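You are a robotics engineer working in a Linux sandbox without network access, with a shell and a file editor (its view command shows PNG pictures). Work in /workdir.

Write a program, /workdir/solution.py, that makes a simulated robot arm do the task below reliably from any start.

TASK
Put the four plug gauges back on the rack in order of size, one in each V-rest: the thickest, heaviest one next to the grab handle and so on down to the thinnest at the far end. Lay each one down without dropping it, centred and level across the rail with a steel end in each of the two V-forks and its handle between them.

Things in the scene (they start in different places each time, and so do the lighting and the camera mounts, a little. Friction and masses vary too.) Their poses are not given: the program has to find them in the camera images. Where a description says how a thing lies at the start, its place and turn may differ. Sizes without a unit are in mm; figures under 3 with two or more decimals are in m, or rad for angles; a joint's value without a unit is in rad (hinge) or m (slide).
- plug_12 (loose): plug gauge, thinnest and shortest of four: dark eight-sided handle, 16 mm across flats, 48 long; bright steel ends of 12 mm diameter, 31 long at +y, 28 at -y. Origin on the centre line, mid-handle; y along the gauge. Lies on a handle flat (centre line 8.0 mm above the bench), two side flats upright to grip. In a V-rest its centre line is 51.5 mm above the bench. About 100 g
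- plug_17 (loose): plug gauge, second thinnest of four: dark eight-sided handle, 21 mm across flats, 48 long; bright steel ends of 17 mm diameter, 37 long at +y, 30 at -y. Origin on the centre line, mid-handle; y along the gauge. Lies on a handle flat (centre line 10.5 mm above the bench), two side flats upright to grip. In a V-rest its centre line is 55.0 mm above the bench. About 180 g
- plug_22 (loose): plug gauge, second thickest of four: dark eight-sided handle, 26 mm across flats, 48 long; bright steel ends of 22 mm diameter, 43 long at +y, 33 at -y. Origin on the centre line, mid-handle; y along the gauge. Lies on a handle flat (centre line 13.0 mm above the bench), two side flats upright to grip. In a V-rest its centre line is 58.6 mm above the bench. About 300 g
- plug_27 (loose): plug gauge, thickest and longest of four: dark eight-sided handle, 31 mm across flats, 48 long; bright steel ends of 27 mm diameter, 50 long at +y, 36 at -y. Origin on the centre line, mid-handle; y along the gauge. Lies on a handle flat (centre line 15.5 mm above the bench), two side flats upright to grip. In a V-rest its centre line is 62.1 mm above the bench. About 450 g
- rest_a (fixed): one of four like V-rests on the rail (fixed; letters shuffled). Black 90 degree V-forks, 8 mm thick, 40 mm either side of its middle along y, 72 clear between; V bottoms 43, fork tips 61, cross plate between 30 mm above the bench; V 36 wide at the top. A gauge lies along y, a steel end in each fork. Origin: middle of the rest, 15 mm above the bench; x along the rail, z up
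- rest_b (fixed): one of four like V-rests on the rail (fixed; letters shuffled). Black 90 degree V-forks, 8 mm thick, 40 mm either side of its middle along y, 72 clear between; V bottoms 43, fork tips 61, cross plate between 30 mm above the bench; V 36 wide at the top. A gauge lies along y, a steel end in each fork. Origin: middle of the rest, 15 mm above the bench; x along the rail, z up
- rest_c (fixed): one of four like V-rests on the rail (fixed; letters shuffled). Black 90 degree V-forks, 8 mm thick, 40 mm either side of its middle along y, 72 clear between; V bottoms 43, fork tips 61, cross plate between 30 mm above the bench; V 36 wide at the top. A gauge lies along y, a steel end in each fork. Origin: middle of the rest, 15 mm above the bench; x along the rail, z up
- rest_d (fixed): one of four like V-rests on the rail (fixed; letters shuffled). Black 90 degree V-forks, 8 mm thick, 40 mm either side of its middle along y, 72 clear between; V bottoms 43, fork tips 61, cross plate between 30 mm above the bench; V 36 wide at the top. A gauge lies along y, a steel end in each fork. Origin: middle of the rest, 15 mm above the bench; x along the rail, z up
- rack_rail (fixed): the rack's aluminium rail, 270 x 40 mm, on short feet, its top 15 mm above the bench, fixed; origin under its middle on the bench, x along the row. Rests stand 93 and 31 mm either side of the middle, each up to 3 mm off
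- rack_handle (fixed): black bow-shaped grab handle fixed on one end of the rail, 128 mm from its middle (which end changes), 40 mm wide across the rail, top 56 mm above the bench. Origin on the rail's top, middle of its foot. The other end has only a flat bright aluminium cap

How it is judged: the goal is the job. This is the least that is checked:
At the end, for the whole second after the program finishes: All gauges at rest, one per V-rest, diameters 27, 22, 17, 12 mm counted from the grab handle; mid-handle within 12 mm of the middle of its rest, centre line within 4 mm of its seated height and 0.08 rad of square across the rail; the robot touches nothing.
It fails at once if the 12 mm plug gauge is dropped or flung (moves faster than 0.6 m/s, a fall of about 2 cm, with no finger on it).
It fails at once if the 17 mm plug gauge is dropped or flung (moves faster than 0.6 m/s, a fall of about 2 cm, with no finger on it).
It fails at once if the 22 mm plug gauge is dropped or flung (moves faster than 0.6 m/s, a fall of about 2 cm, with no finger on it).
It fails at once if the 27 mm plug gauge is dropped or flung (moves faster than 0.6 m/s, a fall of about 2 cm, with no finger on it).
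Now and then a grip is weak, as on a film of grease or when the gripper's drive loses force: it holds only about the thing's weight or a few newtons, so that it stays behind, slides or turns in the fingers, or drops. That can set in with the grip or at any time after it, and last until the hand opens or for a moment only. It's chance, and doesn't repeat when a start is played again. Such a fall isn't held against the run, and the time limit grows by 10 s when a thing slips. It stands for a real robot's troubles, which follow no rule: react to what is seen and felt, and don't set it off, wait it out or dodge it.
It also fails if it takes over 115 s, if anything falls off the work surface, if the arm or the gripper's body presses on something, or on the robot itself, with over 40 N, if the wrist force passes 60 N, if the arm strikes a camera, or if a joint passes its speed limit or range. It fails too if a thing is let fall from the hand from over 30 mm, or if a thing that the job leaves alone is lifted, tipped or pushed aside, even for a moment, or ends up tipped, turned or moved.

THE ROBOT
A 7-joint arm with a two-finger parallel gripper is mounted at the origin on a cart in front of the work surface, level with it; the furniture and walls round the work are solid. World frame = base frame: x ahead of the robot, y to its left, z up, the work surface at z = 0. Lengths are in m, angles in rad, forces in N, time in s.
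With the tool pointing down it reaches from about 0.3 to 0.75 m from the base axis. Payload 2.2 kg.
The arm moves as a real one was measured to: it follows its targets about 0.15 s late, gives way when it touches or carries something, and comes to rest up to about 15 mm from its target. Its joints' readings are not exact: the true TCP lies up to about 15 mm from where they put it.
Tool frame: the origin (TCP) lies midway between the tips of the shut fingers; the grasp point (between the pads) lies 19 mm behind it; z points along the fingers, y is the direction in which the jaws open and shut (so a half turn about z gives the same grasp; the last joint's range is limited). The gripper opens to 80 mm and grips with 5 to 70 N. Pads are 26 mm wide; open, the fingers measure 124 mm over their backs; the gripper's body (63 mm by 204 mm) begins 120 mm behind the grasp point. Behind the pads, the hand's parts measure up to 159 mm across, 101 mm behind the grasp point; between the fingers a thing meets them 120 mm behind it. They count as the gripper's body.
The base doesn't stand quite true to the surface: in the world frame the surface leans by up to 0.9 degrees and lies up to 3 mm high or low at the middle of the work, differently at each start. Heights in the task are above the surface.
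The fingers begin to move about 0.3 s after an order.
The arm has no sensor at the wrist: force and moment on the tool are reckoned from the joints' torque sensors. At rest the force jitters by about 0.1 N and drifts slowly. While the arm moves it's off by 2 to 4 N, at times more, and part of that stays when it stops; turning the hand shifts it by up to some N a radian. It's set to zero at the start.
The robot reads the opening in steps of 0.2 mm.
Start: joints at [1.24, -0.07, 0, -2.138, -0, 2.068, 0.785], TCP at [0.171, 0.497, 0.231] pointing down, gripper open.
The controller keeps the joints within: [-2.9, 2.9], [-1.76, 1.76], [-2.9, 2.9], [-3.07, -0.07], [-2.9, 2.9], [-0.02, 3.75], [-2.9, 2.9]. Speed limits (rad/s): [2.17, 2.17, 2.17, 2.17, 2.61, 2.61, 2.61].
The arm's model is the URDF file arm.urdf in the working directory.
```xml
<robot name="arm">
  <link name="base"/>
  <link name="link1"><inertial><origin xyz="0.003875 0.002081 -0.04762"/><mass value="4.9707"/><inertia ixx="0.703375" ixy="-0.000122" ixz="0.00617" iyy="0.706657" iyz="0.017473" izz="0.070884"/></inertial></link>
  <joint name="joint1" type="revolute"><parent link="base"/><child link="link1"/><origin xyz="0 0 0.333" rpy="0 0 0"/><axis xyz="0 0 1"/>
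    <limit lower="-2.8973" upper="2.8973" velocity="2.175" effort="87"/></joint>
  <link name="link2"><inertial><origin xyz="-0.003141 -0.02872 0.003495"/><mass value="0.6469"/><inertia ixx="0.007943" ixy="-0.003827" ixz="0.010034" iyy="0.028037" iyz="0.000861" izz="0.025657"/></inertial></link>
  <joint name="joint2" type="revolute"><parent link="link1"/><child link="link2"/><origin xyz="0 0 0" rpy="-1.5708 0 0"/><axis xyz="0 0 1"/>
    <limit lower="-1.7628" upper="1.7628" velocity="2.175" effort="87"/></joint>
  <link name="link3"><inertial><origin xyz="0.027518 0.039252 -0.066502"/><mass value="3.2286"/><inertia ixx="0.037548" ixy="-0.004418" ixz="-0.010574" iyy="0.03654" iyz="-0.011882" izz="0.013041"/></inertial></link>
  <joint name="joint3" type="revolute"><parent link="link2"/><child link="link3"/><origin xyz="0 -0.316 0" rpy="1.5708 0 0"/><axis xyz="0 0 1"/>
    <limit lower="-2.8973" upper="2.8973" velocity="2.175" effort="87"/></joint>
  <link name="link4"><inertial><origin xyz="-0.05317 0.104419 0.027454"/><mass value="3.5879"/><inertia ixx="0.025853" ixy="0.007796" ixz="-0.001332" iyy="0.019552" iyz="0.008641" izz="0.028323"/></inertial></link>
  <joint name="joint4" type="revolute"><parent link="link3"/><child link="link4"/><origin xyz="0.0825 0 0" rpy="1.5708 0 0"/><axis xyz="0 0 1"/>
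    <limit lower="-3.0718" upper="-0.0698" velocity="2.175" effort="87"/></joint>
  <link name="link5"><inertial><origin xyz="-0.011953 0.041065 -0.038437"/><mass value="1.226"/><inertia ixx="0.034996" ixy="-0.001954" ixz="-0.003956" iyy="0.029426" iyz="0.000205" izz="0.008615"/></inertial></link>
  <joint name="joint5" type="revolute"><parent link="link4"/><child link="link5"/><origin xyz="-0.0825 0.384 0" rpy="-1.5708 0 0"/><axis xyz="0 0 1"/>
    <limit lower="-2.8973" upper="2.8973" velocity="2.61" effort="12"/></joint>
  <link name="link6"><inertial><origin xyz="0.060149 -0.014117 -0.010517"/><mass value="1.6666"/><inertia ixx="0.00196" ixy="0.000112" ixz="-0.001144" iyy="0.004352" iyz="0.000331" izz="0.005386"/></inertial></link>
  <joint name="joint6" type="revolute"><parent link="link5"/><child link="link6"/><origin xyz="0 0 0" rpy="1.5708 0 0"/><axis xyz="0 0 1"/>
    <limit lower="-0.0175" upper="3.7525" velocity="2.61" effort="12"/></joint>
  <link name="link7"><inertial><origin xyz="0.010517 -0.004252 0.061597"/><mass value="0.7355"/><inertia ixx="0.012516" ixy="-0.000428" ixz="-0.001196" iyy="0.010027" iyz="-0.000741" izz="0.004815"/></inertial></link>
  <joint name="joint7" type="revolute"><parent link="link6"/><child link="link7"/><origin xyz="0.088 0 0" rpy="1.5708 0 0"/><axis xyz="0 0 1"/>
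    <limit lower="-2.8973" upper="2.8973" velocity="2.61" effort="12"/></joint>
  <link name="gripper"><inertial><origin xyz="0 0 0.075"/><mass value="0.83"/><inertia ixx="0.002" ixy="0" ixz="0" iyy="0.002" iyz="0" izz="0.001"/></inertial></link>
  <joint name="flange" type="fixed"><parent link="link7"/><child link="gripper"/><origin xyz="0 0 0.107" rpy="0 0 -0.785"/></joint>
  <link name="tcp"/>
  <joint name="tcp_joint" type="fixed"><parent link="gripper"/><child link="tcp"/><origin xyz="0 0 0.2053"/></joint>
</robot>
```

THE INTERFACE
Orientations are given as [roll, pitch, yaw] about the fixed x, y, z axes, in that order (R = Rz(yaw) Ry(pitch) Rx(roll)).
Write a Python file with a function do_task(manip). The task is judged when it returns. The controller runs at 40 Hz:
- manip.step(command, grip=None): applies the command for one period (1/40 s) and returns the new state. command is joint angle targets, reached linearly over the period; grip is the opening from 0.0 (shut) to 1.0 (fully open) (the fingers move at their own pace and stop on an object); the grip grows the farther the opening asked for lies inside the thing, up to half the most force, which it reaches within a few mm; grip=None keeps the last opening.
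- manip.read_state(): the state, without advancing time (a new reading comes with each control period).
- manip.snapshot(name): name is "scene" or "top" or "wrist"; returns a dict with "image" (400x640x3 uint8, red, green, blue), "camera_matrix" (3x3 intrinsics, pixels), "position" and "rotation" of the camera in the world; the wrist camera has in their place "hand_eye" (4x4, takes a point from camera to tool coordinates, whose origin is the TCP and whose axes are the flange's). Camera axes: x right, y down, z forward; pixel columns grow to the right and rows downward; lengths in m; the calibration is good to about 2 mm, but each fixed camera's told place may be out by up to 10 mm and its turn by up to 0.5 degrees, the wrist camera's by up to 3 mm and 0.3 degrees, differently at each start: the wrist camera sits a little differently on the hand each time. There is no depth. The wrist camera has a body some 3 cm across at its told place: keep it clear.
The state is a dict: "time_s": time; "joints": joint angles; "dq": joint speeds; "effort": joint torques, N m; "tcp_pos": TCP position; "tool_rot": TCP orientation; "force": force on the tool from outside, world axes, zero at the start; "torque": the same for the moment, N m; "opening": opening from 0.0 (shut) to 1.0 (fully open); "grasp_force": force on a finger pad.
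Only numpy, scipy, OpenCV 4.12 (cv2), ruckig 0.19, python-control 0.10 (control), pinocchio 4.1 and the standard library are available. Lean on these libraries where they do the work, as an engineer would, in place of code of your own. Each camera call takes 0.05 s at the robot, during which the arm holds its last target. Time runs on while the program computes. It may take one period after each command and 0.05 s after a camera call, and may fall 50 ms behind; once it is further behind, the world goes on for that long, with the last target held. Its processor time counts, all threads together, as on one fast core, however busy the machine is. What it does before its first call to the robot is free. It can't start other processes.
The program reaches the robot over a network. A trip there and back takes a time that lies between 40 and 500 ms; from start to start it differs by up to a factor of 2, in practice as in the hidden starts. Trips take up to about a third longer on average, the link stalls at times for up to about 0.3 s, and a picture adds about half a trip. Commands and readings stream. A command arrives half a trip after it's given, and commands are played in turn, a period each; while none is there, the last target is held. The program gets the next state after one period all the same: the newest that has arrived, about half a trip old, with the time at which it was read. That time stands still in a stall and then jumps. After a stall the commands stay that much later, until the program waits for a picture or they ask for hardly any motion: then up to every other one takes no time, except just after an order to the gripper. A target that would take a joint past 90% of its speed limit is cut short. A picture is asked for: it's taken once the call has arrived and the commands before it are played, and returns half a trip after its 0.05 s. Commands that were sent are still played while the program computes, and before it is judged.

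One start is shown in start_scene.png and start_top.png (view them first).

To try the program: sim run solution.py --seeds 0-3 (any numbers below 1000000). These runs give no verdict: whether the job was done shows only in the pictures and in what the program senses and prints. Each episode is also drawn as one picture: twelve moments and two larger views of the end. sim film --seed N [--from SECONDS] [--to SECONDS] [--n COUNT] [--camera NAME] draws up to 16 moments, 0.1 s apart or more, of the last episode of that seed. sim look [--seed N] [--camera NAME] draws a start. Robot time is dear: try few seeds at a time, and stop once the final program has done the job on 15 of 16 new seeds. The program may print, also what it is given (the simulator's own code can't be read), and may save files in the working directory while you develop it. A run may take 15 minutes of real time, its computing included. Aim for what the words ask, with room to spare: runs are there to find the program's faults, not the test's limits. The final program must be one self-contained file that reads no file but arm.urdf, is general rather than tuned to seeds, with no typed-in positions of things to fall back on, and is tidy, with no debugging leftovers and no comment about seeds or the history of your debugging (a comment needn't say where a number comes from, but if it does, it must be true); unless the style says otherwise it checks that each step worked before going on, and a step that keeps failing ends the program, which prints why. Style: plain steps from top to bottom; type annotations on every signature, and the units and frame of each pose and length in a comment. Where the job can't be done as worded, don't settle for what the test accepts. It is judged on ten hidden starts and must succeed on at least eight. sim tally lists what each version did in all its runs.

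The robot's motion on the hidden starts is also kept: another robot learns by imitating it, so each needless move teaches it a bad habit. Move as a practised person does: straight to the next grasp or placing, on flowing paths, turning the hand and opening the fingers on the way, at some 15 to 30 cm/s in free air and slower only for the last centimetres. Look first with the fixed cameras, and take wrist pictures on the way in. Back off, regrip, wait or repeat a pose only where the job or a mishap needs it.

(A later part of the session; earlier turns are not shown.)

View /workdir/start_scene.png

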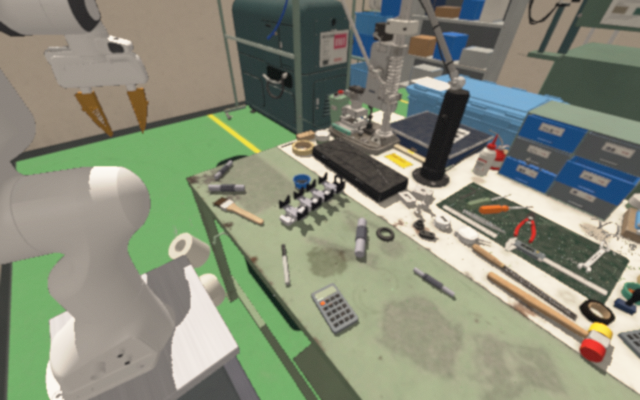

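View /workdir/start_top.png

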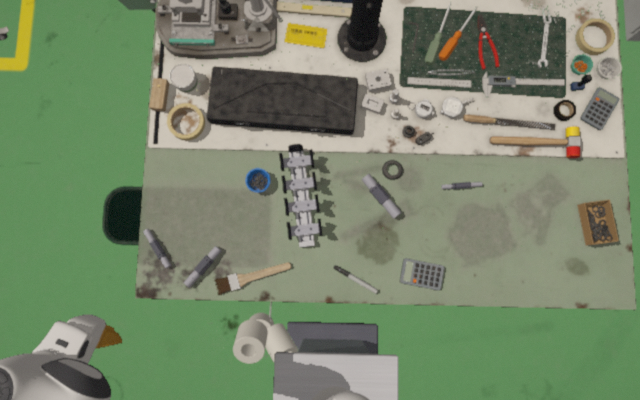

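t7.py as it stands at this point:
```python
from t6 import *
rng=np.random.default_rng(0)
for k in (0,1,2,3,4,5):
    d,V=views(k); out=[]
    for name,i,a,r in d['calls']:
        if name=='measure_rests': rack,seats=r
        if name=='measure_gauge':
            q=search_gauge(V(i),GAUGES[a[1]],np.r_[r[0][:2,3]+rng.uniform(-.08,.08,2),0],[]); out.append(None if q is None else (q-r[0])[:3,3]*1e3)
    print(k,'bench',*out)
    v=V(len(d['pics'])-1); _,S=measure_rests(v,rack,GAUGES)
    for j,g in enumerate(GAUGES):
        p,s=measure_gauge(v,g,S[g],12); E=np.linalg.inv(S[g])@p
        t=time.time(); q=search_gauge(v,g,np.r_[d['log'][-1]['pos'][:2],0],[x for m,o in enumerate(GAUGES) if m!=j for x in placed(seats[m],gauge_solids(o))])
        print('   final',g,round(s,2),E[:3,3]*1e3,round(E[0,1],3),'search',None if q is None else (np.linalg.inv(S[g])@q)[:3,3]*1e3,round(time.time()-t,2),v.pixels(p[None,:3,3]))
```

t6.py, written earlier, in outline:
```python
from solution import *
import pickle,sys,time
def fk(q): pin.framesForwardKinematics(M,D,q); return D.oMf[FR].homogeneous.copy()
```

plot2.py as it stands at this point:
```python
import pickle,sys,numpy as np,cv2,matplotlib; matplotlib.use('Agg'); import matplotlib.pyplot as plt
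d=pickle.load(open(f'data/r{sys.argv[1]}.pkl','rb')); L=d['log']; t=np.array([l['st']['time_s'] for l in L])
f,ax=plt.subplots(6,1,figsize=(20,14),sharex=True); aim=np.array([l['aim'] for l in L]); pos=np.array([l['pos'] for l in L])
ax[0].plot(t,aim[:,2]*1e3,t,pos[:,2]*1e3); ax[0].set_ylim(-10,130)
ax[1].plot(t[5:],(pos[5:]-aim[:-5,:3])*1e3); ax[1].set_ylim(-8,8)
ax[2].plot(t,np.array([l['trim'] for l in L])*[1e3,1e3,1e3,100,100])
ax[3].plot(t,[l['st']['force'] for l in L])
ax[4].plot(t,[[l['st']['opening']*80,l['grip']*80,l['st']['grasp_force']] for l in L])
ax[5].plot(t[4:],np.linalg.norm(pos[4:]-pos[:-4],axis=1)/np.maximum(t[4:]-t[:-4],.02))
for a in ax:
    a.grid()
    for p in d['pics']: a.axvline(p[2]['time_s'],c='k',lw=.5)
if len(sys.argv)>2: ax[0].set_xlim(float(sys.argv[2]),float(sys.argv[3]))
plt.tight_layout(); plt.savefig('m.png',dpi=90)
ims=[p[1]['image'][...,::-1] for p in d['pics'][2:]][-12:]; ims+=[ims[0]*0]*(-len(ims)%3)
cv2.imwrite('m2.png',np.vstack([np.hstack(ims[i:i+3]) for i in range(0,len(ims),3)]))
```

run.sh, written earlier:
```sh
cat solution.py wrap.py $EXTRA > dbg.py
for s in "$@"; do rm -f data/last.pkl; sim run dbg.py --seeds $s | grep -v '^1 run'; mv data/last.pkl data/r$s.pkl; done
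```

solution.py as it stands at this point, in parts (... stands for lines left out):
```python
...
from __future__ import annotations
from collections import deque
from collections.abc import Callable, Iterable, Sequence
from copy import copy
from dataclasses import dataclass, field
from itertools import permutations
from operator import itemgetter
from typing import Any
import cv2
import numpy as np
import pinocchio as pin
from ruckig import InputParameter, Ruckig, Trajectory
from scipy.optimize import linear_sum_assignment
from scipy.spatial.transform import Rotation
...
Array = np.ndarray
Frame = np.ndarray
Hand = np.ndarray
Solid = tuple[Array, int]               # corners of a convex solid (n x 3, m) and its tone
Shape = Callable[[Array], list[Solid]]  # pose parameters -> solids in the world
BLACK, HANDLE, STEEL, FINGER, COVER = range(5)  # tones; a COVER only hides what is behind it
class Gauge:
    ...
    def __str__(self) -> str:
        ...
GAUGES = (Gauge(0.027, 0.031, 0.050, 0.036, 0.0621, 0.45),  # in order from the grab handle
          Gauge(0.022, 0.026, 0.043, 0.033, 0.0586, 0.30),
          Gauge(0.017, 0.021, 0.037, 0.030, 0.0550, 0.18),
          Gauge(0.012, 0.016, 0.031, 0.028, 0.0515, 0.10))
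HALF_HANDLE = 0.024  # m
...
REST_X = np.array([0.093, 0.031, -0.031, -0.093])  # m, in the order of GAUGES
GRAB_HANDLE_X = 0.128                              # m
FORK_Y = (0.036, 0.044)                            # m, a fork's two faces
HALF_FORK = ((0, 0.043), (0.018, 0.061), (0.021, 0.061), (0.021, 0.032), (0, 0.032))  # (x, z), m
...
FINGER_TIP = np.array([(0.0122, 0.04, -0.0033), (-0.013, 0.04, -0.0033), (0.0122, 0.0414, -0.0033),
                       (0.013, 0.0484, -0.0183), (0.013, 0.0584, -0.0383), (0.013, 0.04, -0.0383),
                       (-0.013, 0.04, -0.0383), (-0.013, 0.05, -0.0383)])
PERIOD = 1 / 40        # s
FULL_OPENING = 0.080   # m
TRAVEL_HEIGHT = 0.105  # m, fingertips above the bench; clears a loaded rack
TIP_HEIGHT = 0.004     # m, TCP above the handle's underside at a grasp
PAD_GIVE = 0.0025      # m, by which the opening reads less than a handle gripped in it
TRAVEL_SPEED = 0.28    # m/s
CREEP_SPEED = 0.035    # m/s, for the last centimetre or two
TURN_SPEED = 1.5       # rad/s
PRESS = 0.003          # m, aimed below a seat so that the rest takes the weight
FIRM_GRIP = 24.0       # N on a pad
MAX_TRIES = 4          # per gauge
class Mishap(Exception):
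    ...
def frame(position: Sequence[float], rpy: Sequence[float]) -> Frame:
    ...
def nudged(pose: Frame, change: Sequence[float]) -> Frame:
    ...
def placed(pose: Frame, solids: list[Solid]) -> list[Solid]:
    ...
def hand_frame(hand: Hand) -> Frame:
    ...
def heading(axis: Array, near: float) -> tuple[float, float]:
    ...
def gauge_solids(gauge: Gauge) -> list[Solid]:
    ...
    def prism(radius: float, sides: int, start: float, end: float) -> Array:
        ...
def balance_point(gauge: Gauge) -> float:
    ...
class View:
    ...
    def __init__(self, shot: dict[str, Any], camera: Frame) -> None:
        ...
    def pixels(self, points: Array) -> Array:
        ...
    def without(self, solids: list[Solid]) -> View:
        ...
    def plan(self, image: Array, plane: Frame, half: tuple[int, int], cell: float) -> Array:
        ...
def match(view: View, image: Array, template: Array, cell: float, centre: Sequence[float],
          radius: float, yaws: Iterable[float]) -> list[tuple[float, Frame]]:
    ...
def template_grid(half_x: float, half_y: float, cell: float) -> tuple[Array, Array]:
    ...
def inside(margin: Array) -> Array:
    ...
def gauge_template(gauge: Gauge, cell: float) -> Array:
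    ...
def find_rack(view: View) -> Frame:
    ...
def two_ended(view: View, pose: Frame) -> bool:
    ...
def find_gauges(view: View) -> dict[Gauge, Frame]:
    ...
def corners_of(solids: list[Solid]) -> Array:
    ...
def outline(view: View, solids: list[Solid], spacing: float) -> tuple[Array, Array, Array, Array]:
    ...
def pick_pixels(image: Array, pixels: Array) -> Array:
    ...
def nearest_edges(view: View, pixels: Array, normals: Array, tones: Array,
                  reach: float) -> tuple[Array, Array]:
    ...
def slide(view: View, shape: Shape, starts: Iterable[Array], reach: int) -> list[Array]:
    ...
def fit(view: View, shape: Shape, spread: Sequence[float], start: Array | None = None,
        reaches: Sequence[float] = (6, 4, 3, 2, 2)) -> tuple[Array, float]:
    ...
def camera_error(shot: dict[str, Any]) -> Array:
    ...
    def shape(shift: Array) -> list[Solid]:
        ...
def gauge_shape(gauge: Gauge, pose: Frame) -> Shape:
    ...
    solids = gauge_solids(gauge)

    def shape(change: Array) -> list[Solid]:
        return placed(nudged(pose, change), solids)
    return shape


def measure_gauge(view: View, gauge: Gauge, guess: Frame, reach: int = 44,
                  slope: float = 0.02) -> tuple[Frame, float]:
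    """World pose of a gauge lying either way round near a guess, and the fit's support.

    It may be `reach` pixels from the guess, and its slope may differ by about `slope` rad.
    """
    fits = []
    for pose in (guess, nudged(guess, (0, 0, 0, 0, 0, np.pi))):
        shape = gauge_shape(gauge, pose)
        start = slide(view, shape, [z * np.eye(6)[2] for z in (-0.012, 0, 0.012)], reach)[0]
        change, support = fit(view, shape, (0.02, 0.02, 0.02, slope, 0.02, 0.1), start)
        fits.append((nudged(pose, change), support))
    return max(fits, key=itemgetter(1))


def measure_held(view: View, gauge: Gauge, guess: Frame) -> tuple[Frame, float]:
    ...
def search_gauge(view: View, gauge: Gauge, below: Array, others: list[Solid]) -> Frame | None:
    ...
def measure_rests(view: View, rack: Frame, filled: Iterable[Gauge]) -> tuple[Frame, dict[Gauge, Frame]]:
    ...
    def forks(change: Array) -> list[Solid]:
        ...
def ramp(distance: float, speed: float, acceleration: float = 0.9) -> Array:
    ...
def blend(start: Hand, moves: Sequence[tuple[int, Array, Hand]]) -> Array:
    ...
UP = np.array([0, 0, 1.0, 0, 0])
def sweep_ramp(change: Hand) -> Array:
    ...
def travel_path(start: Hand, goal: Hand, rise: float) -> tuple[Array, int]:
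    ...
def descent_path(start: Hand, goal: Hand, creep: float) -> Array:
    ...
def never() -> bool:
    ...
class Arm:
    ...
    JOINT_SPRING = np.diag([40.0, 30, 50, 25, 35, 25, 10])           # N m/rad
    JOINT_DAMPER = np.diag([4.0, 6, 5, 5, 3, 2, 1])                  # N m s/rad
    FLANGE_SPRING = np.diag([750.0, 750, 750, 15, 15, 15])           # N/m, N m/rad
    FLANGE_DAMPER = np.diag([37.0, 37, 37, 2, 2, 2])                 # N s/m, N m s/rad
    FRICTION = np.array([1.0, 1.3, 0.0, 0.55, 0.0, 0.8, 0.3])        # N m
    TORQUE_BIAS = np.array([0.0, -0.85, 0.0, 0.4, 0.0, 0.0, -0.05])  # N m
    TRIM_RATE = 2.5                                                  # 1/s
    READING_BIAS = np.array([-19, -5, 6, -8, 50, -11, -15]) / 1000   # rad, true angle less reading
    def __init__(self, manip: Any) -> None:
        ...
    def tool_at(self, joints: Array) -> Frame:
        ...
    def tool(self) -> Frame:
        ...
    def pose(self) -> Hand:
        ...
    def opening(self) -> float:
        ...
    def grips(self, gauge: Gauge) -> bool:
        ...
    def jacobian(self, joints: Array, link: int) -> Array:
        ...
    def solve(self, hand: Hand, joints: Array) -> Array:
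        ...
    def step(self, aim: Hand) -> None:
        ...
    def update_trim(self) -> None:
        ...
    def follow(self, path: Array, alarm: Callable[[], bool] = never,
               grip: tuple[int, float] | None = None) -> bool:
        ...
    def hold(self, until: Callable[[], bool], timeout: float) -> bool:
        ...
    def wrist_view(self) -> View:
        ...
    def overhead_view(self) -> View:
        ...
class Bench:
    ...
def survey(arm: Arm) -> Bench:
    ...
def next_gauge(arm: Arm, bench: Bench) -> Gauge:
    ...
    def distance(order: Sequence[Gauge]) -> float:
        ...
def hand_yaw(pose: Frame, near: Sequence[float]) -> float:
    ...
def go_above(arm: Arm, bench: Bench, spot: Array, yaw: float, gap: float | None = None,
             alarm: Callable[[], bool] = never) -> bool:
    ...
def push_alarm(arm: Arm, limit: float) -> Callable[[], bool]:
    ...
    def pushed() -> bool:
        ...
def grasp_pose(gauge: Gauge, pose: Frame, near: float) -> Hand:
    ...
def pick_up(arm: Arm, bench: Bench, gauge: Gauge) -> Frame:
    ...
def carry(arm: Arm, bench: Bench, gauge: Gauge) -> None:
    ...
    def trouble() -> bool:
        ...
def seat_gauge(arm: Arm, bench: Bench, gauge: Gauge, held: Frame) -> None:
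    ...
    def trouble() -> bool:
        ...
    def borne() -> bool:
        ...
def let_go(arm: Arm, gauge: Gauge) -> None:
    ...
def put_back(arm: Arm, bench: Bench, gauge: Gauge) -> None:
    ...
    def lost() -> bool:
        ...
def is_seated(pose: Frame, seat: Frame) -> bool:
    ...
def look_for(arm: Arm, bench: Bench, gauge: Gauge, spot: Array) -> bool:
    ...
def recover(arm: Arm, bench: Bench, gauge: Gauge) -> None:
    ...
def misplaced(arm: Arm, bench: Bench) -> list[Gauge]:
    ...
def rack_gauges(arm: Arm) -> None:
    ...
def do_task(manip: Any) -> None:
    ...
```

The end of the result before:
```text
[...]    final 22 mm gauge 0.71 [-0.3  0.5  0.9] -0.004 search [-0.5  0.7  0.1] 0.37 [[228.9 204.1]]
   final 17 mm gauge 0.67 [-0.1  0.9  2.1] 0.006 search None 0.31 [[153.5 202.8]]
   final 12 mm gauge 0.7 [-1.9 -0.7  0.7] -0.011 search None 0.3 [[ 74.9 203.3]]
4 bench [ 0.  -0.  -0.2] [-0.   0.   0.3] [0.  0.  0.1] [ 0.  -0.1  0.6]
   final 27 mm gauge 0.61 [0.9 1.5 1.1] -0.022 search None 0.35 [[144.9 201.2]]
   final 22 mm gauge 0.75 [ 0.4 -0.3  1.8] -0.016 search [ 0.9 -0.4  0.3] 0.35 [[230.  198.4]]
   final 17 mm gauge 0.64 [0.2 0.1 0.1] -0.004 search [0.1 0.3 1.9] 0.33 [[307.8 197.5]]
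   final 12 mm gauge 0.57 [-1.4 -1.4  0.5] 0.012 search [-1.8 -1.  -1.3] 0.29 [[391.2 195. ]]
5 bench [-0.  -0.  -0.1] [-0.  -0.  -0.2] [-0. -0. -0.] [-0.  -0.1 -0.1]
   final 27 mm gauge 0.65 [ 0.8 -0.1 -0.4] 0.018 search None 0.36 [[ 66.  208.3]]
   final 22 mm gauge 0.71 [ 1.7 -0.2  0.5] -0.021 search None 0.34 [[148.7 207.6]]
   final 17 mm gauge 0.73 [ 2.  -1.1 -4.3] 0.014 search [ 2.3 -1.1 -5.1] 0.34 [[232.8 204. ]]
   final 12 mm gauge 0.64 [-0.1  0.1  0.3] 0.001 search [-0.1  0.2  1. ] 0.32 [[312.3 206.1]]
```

```bash
cd /workdir; python - <<'E'
s=open('solution.py').read()
def rep(a,b):
    global s
    assert a in s,a
    s=s.replace(a,b)
rep('''def measure_gauge(''','''def shoulder_contrast(view: View, gauge: Gauge, pose: Frame) -> float:
    """How much lighter the picture is just beyond the handle's two ends than just within them."""
    towards_eye = (view.eye - pose[:3, 3]) - pose[:3, 1] * (pose[:3, 1] @ (view.eye - pose[:3, 3]))
    crest = pose[:3, 3] + towards_eye / np.linalg.norm(towards_eye) * gauge.diameter / 2
    along = np.outer([1, -1], HALF_HANDLE + np.array([0.003, -0.003])).ravel()
    pixels = view.pixels(crest + np.outer(along, pose[:3, 1])).astype(np.float32)
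    light = cv2.remap(view.light, pixels[None], None, cv2.INTER_LINEAR, borderMode=cv2.BORDER_REPLICATE)[0]
    return float(np.clip(light[::2] - light[1::2], -0.5, 0.5).mean())


def measure_gauge(''')
rep('''        fits.append((nudged(pose, change), support))
    return max(fits, key=itemgetter(1))
''','''        pose = nudged(pose, change)
        fits.append((pose, support, support + 0.5 * shoulder_contrast(view, gauge, pose)))
    return max(fits, key=itemgetter(2))[:2]
''')
open('solution.py','w').write(s)
E
python t7.py | cut -c1-110; bash run.sh 8 9 10 11
```

```text
0 bench [-0.  0.  0.] [-2.2  2.   0.4] [ 0.  0. -0.] [ 0.1 -0.2 -0.3]
   final 27 mm gauge 0.58 [ 0.6 -0.3  0.2] 0.012 search None 0.5 [[230.8 201.8]]
   final 22 mm gauge 0.74 [0.1 0.8 0.5] -0.004 search [0.1 0.8 0.6] 0.59 [[311.5 202.1]]
   final 17 mm gauge 0.61 [ 0.4 -0.5  3. ] 0.007 search [ 0.3 -0.3  2.9] 0.44 [[394.5 200.2]]
   final 12 mm gauge 0.62 [-1.1 -0.   1.6] -0.009 search None 0.38 [[474.  199.2]]
1 bench [0.  0.  0.3] [ 0.1 -0.3 -0.6] [-0.  -0.  -0.2] [-0.   0.   0.1]
   final 27 mm gauge 0.51 [ 0.3 -2.9 -0.4] 0.01 search [ 0.7 -2.4 -1.9] 0.5 [[388.8 212.9]]
   final 22 mm gauge 0.67 [-0.2 -2.   0.7] -0.001 search [-0.2 -2.1  0.2] 0.47 [[309.4 210.6]]
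   final 17 mm gauge 0.64 [-0.9 -0.9 -0.8] -0.01 search [-1.  -1.1 -1.4] 0.43 [[231.9 207.2]]
   final 12 mm gauge 0.71 [-1.1 -1.5  1.1] -0.015 search None 0.38 [[153.2 207.2]]
2 bench [-0.1 -0.  -0.5] [-0.   0.1  0.1] [ 0.  -0.  -0.1] [-0.  -0.1 -0.4]
   final 27 mm gauge 0.58 [ 0.9  0.3 -0.3] -0.012 search [ 1.   0.5 -0.6] 0.62 [[233.1 204. ]]
   final 22 mm gauge 0.67 [0.2 0.7 1.2] -0.002 search [0.1 0.9 2.1] 0.58 [[313.  204.1]]
   final 17 mm gauge 0.57 [-1.   0.3 -1.2] 0.009 search [-1.1  2.1 -1.7] 0.54 [[395.  201.9]]
   final 12 mm gauge 0.61 [-2.5  3.4 -1. ] -0.009 search None 0.47 [[478.3 204.8]]
3 bench [0.  0.  0.2] [ 0.1 -0.  -0. ] [0. 0. 0.] [ 0.1 -0.1 -0.8]
   final 27 mm gauge 0.67 [-0.6 -2.8  1.5] 0.001 search [-0.5 -2.7  2.4] 0.64 [[309.  209.7]]
   final 22 mm gauge 0.71 [-0.3  0.5  0.9] -0.004 search [-0.5  0.7  0.1] 0.58 [[228.9 204.1]]
   final 17 mm gauge 0.67 [-0.1  0.9  2.1] 0.006 search None 0.52 [[153.5 202.8]]
   final 12 mm gauge 0.7 [-1.9 -0.7  0.7] -0.011 search None 0.47 [[ 74.9 203.3]]
4 bench [ 0.  -0.  -0.2] [-0.   0.   0.3] [0.  0.  0.1] [ 0.  -0.1  0.6]
   final 27 mm gauge 0.61 [0.9 1.5 1.1] -0.022 search None 0.58 [[144.9 201.2]]
   final 22 mm gauge 0.75 [ 0.4 -0.3  1.8] -0.016 search [ 0.9 -0.4  0.3] 0.58 [[230.  198.4]]
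   final 17 mm gauge 0.64 [0.2 0.1 0.1] -0.004 search [0.1 0.3 1.9] 0.52 [[307.8 197.5]]
   final 12 mm gauge 0.57 [-1.4 -1.4  0.5] 0.012 search [-2.5 -0.3 -4.1] 0.41 [[391.2 195. ]]
5 bench [-0.  -0.  -0.1] [-0.  -0.  -0.2] [-0. -0. -0.] [-0.  -0.1 -0.1]
   final 27 mm gauge 0.65 [ 0.8 -0.1 -0.4] 0.018 search None 0.5 [[ 66.  208.3]]
   final 22 mm gauge 0.71 [ 1.7 -0.2  0.5] -0.021 search None 0.53 [[148.7 207.6]]
   final 17 mm gauge 0.73 [ 2.  -1.1 -4.3] 0.014 search [ 2.3 -1.1 -5.1] 0.43 [[232.8 204. ]]
   final 12 mm gauge 0.64 [-0.1  0.1  0.3] 0.001 search [ 0.1  0.1 -4.4] 0.41 [[312.3 206.1]]
seed 8: ran (34.63 s, 0.71 s of it while the program computed)
  peaks (forces smoothed over 0.04 s; joint_speed as a share of its limit): {'wrist_N': 11.46, 'joint_speed': 0.42}
  printed:
    27 mm gauge: support 0.55 turn 0.003 touch-down [-0.6  1.1  1.  -0.9  2.1] aim -3.0
    22 mm gauge: support 0.60 turn -0.007 touch-down [-0.7 -0.2  1.9 -0.9  2.4] aim -3.0
    17 mm gauge: support 0.60 turn -0.005 touch-down [-0.3  1.3  0.9 -4.8  4.3] aim -3.0
    12 mm gauge: support 0.59 turn -0.005 touch-down [ 0.2 -0.4  2.2 -0.7  3.8] aim -3.0
    27 mm gauge 0.67 [-1.4 -3.1  0.6]
    22 mm gauge 0.56 [ 0.3 -1.9  1.6]
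    17 mm gauge 0.65 [ 1.1 -3.1 -1.6]
    12 mm gauge 0.7 [-0.1 -0.2 -0.4]
    All four gauges are in their rests.
seed 8 drawn, picture: /workdir/pics/film_31_8.png
seed 9: ran (34.51 s, 0.78 s of it while the program computed)
  peaks (forces smoothed over 0.04 s; joint_speed as a share of its limit): {'wrist_N': 10.18, 'joint_speed': 0.45}
  printed:
    17 mm gauge: support 0.52 turn -0.009 touch-down [-0.5  0.7 -1.3 -1.  -2.4] aim -3.0
    27 mm gauge: support 0.52 turn 0.002 touch-down [-1.   1.8  1.2 -7.8 -3.1] aim -3.0
    22 mm gauge: support 0.54 turn -0.018 touch-down [-0.4 -0.   1.2  0.3 -4.7] aim -3.0
    12 mm gauge: support 0.37 turn -0.000 touch-down [-0.2  0.3 -2.7  0.2 -0.2] aim -3.0
    27 mm gauge 0.7 [-0.4 -4.4  0.3]
    22 mm gauge 0.72 [ 1.4 -1.9  0.4]
    17 mm gauge 0.71 [ 1.2 -3.3 -1. ]
    12 mm gauge 0.62 [ 0.2 -2.4 -2. ]
    All four gauges are in their rests.
seed 9 drawn, picture: /workdir/pics/film_32_9.png
seed 10: ran (40.75 s, 1.18 s of it while the program computed)
  peaks (forces smoothed over 0.04 s; joint_speed as a share of its limit): {'wrist_N': 22.22, 'joint_speed': 0.45}
  printed:
    12 mm gauge: support 0.51 turn 0.005 touch-down [0.9 0.7 2.  0.3 3.1] aim -3.0
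    17 mm gauge: support 0.52 turn -0.009 touch-down [ 0.9  0.4  1.4 -1.3 -2. ] aim -3.0
    Recovering: the 27 mm gauge slipped or caught on something.
    27 mm gauge: support 0.54 turn -0.003 touch-down [ 0.6  0.4  1.5 -1.5  0.4] aim -3.0
    22 mm gauge: support 0.61 turn -0.003 touch-down [ 1.3  1.1  2.2 -3.6 -1.3] aim -3.0
    27 mm gauge 0.57 [0.4 1.7 0.4]
    22 mm gauge 0.65 [-0.1  2.8  1.6]
    17 mm gauge 0.72 [-0.5  2.4  0.4]
    12 mm gauge 0.71 [-1.3  2.9  1.4]
    All four gauges are in their rests.
seed 10 drawn, picture: /workdir/pics/film_33_10.png
seed 11: ran (34.48 s, 0.69 s of it while the program computed)
  peaks (forces smoothed over 0.04 s; joint_speed as a share of its limit): {'wrist_N': 9.0, 'joint_speed': 0.73}
  printed:
    27 mm gauge: support 0.52 turn -0.014 touch-down [-1.4  1.1  2.5  0.   1.1] aim -3.0
    17 mm gauge: support 0.63 turn 0.002 touch-down [ 1.5  0.5  2.2 -3.5  0.2] aim -3.0
    12 mm gauge: support 0.50 turn -0.006 touch-down [ 1.6  0.5  4.8 -5.2  1.9] aim -3.0
    22 mm gauge: support 0.53 turn 0.004 touch-down [ 1.4  0.1  1.3 -2.6  1.4] aim -3.0
    27 mm gauge 0.47 [ 1.7 -0.9 -0.8]
    22 mm gauge 0.64 [ 0.4 -2.2  1.1]
    17 mm gauge 0.65 [-0.3 -2.8  0.9]
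    12 mm gauge 0.49 [-1.8 -1.1  0.3]
    All four gauges are in their rests.
seed 11 drawn, picture: /workdir/pics/film_34_11.png
```

```bash
cd /workdir; cat > t8.py <<'E'
from t6 import *
for k in sys.argv[1:]:
    d,V=views(k)
    for name,i,a,r in d['calls']:
        T=np.linalg.inv(fk(d['pics'][i][2]['joints']+d['bias']))
        if name=='measure_held': print(k,'held',a[1],(T@a[2])[:3,3]*1e3,'diff',(T@r[0]-T@a[2])[:3,3]*1e3,'bal',round(balance_point(GAUGES[a[1]])*1e3,1),'dq',abs(d['pics'][i][2]['dq']).max().round(3),end=' ')
        if name=='measure_rests': print('seat0',r[1][0][:3,3]*1e3,r[0][2,:2]*1e3)
E
python t8.py 8 9 10 11; python plot2.py 10 17 32
```

View /workdir/m.png

View /workdir/pics/film_33_10.png

```text
Traceback (most recent call last):
  File "/workdir/t8.py", line 3, in <module>
    d,V=views(k)
        ~~~~~^^^
  File "/workdir/t6.py", line 7, in views
    d=pickle.load(open(f'data/r{k}.pkl','rb')); sh=[c for c in d['calls'] if c[0]=='camera_error'][0][3]
ModuleNotFoundError: No module named 'program'
Traceback (most recent call last):
  File "/workdir/plot2.py", line 2, in <module>
    d=pickle.load(open(f'data/r{sys.argv[1]}.pkl','rb')); L=d['log']; t=np.array([l['st']['time_s'] for l in L])
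ModuleNotFoundError: No module named 'program'
```

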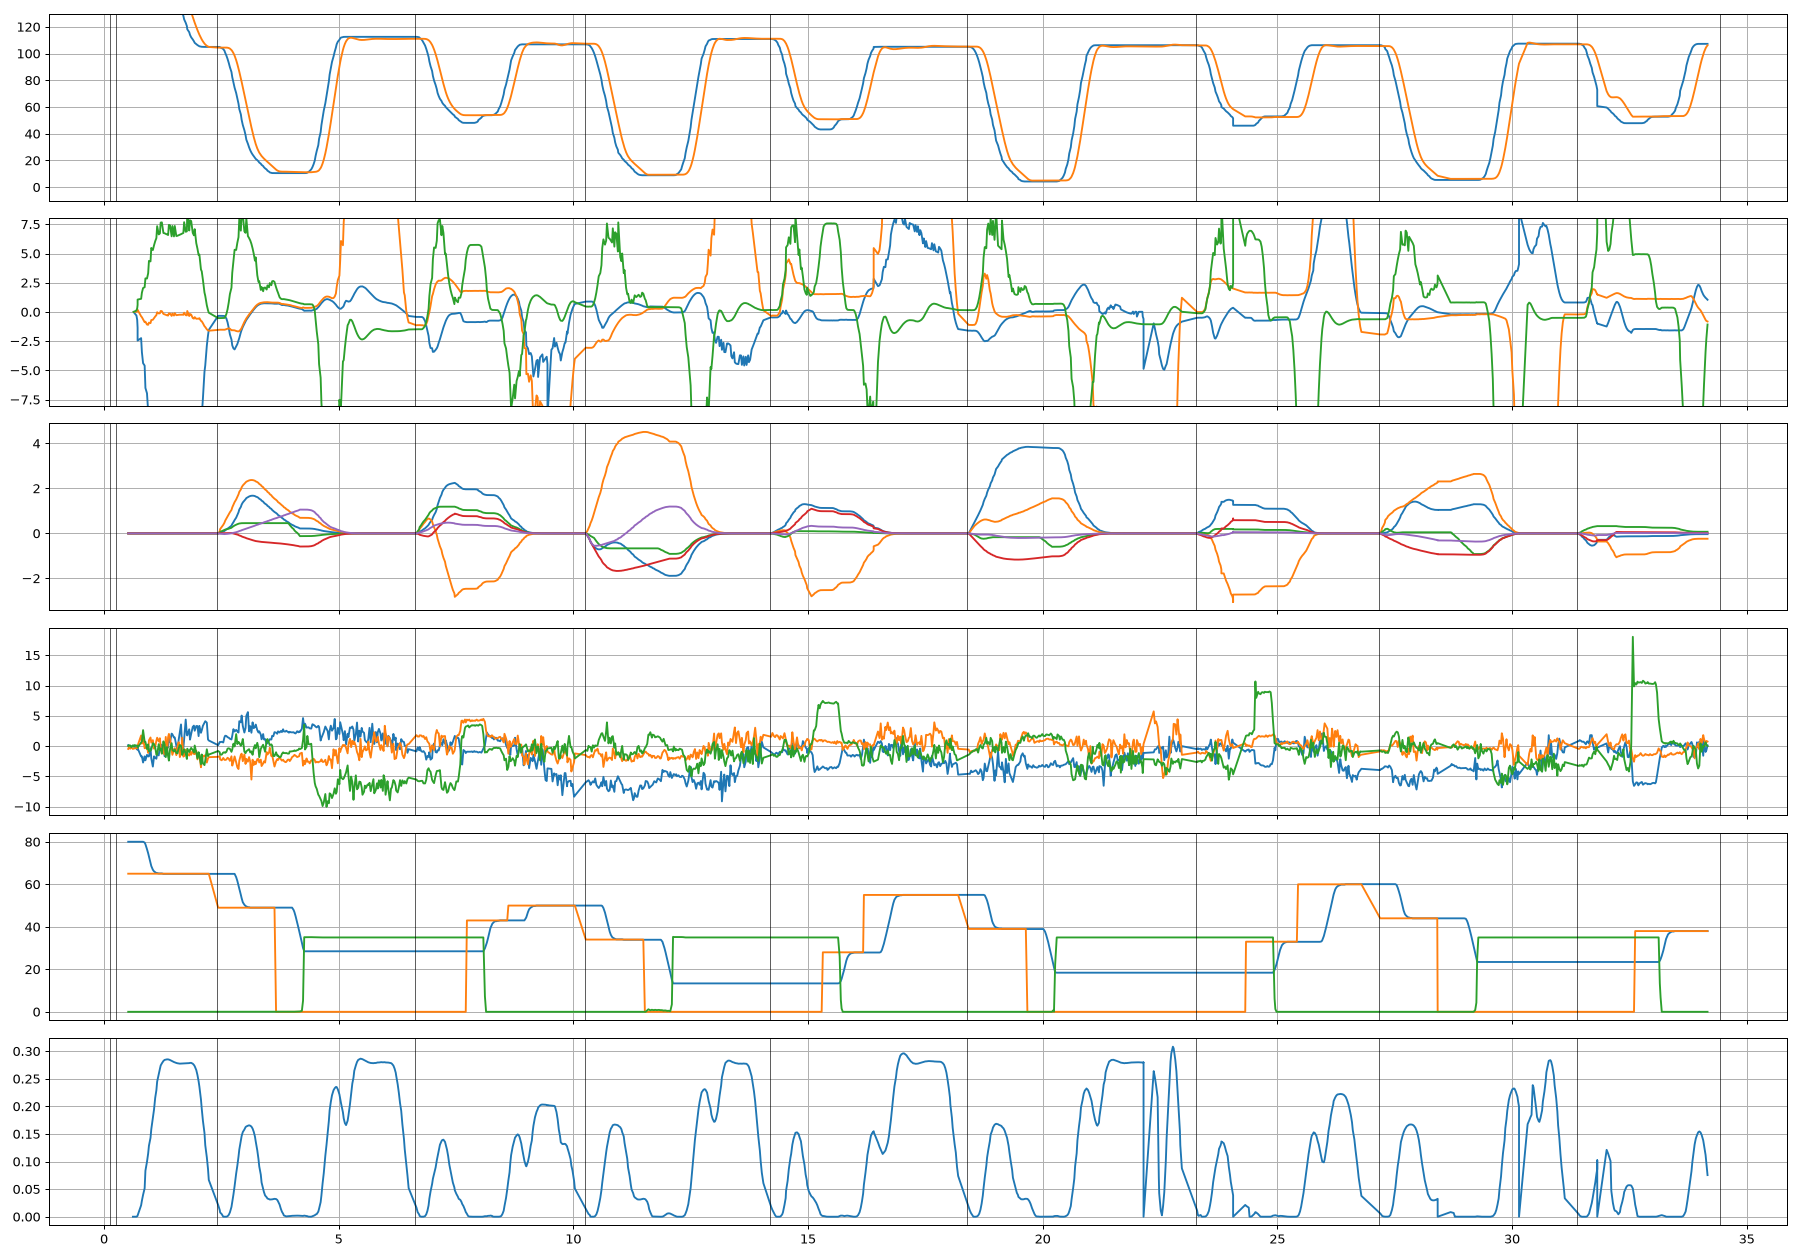

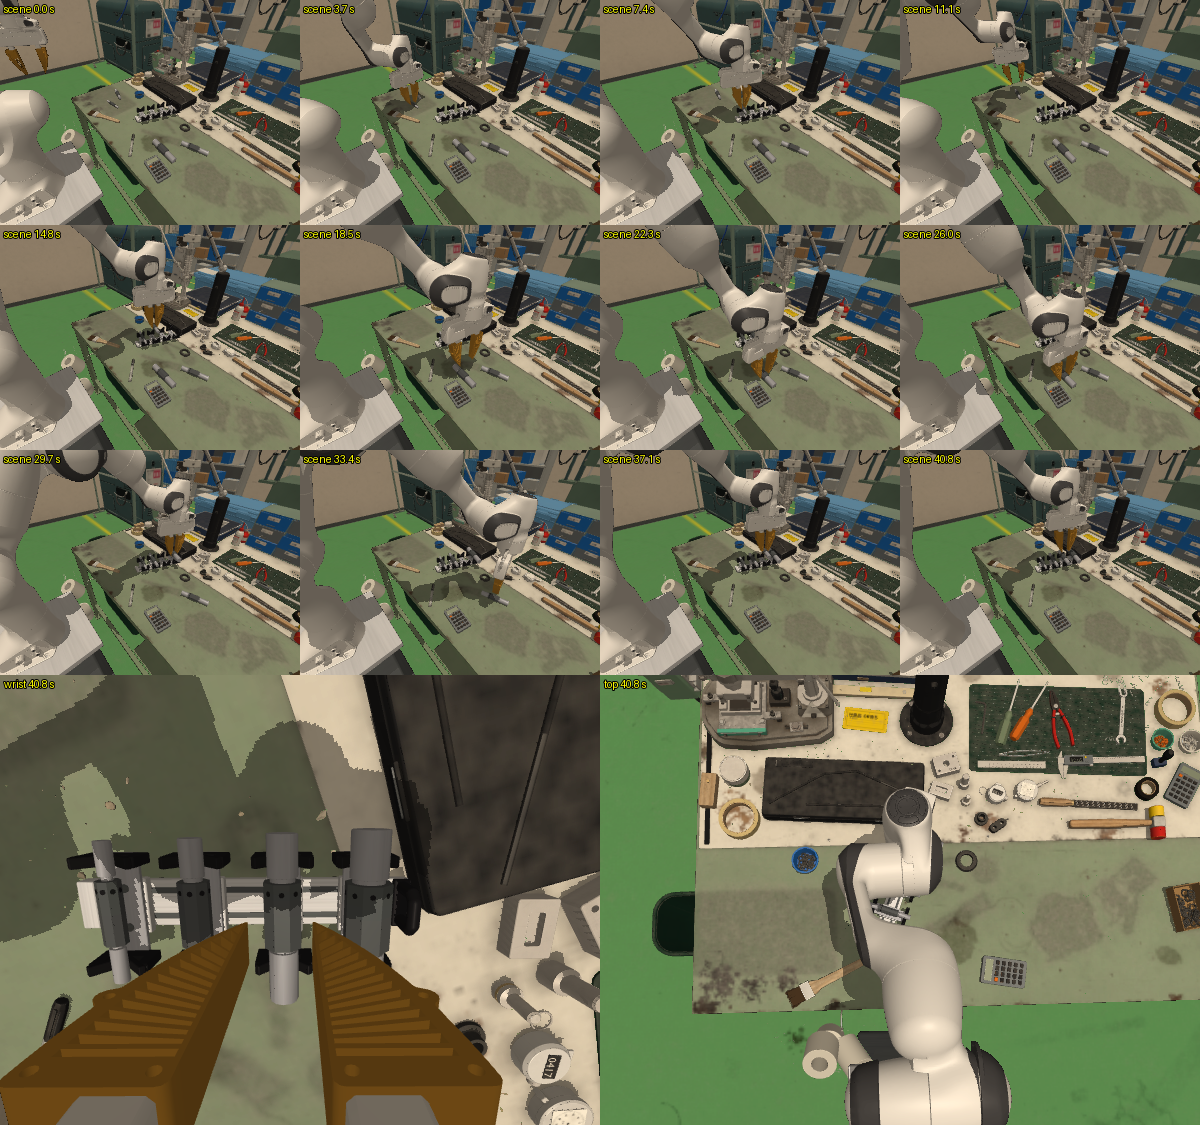

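```bash
cd /workdir; sed -i '1a import sys as _s, solution as _sol; _s.modules["program"]=_sol' t6.py plot2.py; python t8.py 8 9 10 11; python plot2.py 10 18 30
```

View /workdir/m.png

```text
8 held 0 [ 6.6 -0.  -9.8] diff [-2.3 -0.2 -1.3] bal 6.1 dq 0.004 seat0 [473.6  69.   60.7] [ 5.6 22.7]
8 held 1 [ 3.1  0.  -8. ] diff [-2.8 -0.   0.1] bal 4.2 dq 0.003 seat0 [473.2  68.8  60.7] [ 4.8 23.9]
8 held 2 [ 2.4  0.  -5.6] diff [-2.8 -0.2  2. ] bal 2.8 dq 0.004 seat0 [472.6  68.5  60.6] [ 3.1 17.9]
8 held 3 [ 0.3  0.  -3.2] diff [-2.1  0.  -1.9] bal 1.1 dq 0.003 seat0 [471.6  68.1  61.6] [ 2.5 12.3]
seat0 [471.   67.6  61.7] [-1.2  4.1]
9 held 2 [ 3.4  0.  -5.3] diff [-1.6 -0.3 -1. ] bal 2.8 dq 0.003 seat0 [504.2  -0.7  61.3] [-7.8  4.3]
9 held 0 [  6.9  -0.  -10.4] diff [-3.4 -0.4 -0.4] bal 6.1 dq 0.003 seat0 [504.7   0.3  60.5] [-2.3 13.3]
9 held 1 [ 3.7  0.  -9.3] diff [-2.7 -0.2 -0.2] bal 4.2 dq 0.003 seat0 [503.9  -0.5  60. ] [-6.2  9.6]
9 held 3 [ 0.8  0.  -3.5] diff [-2.4 -0.3 -0.3] bal 1.1 dq 0.002 seat0 [503.8  -1.3  62.9] [-6.9  0.1]
seat0 [503.6  -1.3  62.4] [-5.2 -2.1]
10 held 3 [ 0.4 -0.  -3. ] diff [-2.6 -0.4 -0.3] bal 1.1 dq 0.002 seat0 [685.2 -15.7  60.2] [ -9.8 -15.9]
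10 held 2 [ 3.   0.  -5.6] diff [-1.6 -0.3 -0.4] bal 2.8 dq 0.001 seat0 [683.7 -15.1  60.8] [-18.  -15.3]
10 held 0 [  6.1   0.  -10.5] diff [-4.3 -0.3 -0.1] bal 6.1 dq 0.007 seat0 [683.6 -15.7  62.6] [-18.5  -6.9]
10 held 1 [ 4.  -0.  -7.7] diff [-2.3 -0.2 -0.7] bal 4.2 dq 0.002 seat0 [683.4 -15.8  61.2] [-17.9  -5.9]
seat0 [683.3 -15.5  62. ] [-16.6  -4.6]
11 held 0 [ 5.6  0.  -8.3] diff [-2.6 -0.4 -0.6] bal 6.1 dq 0.003 seat0 [501.  188.4  58.3] [ 3.8 18.6]
11 held 2 [ 2.4  0.  -6.1] diff [ 1.6 -0.2 -0.3] bal 2.8 dq 0.004 seat0 [498.2 189.9  60.1] [ 6.8 29.4]
11 held 3 [-0.1 -0.  -4.4] diff [-3.  -0.3 -0.3] bal 1.1 dq 0.004 seat0 [496.3 190.4  60.9] [13.5 29.2]
11 held 1 [-4.5 -0.  -8. ] diff [-3.1 -0.3 -0.1] bal 4.2 dq 0.004 seat0 [497.9 190.3  61.8] [19.2 29.3]
seat0 [497.2 190.1  60.2] [18.7 24.2]
```

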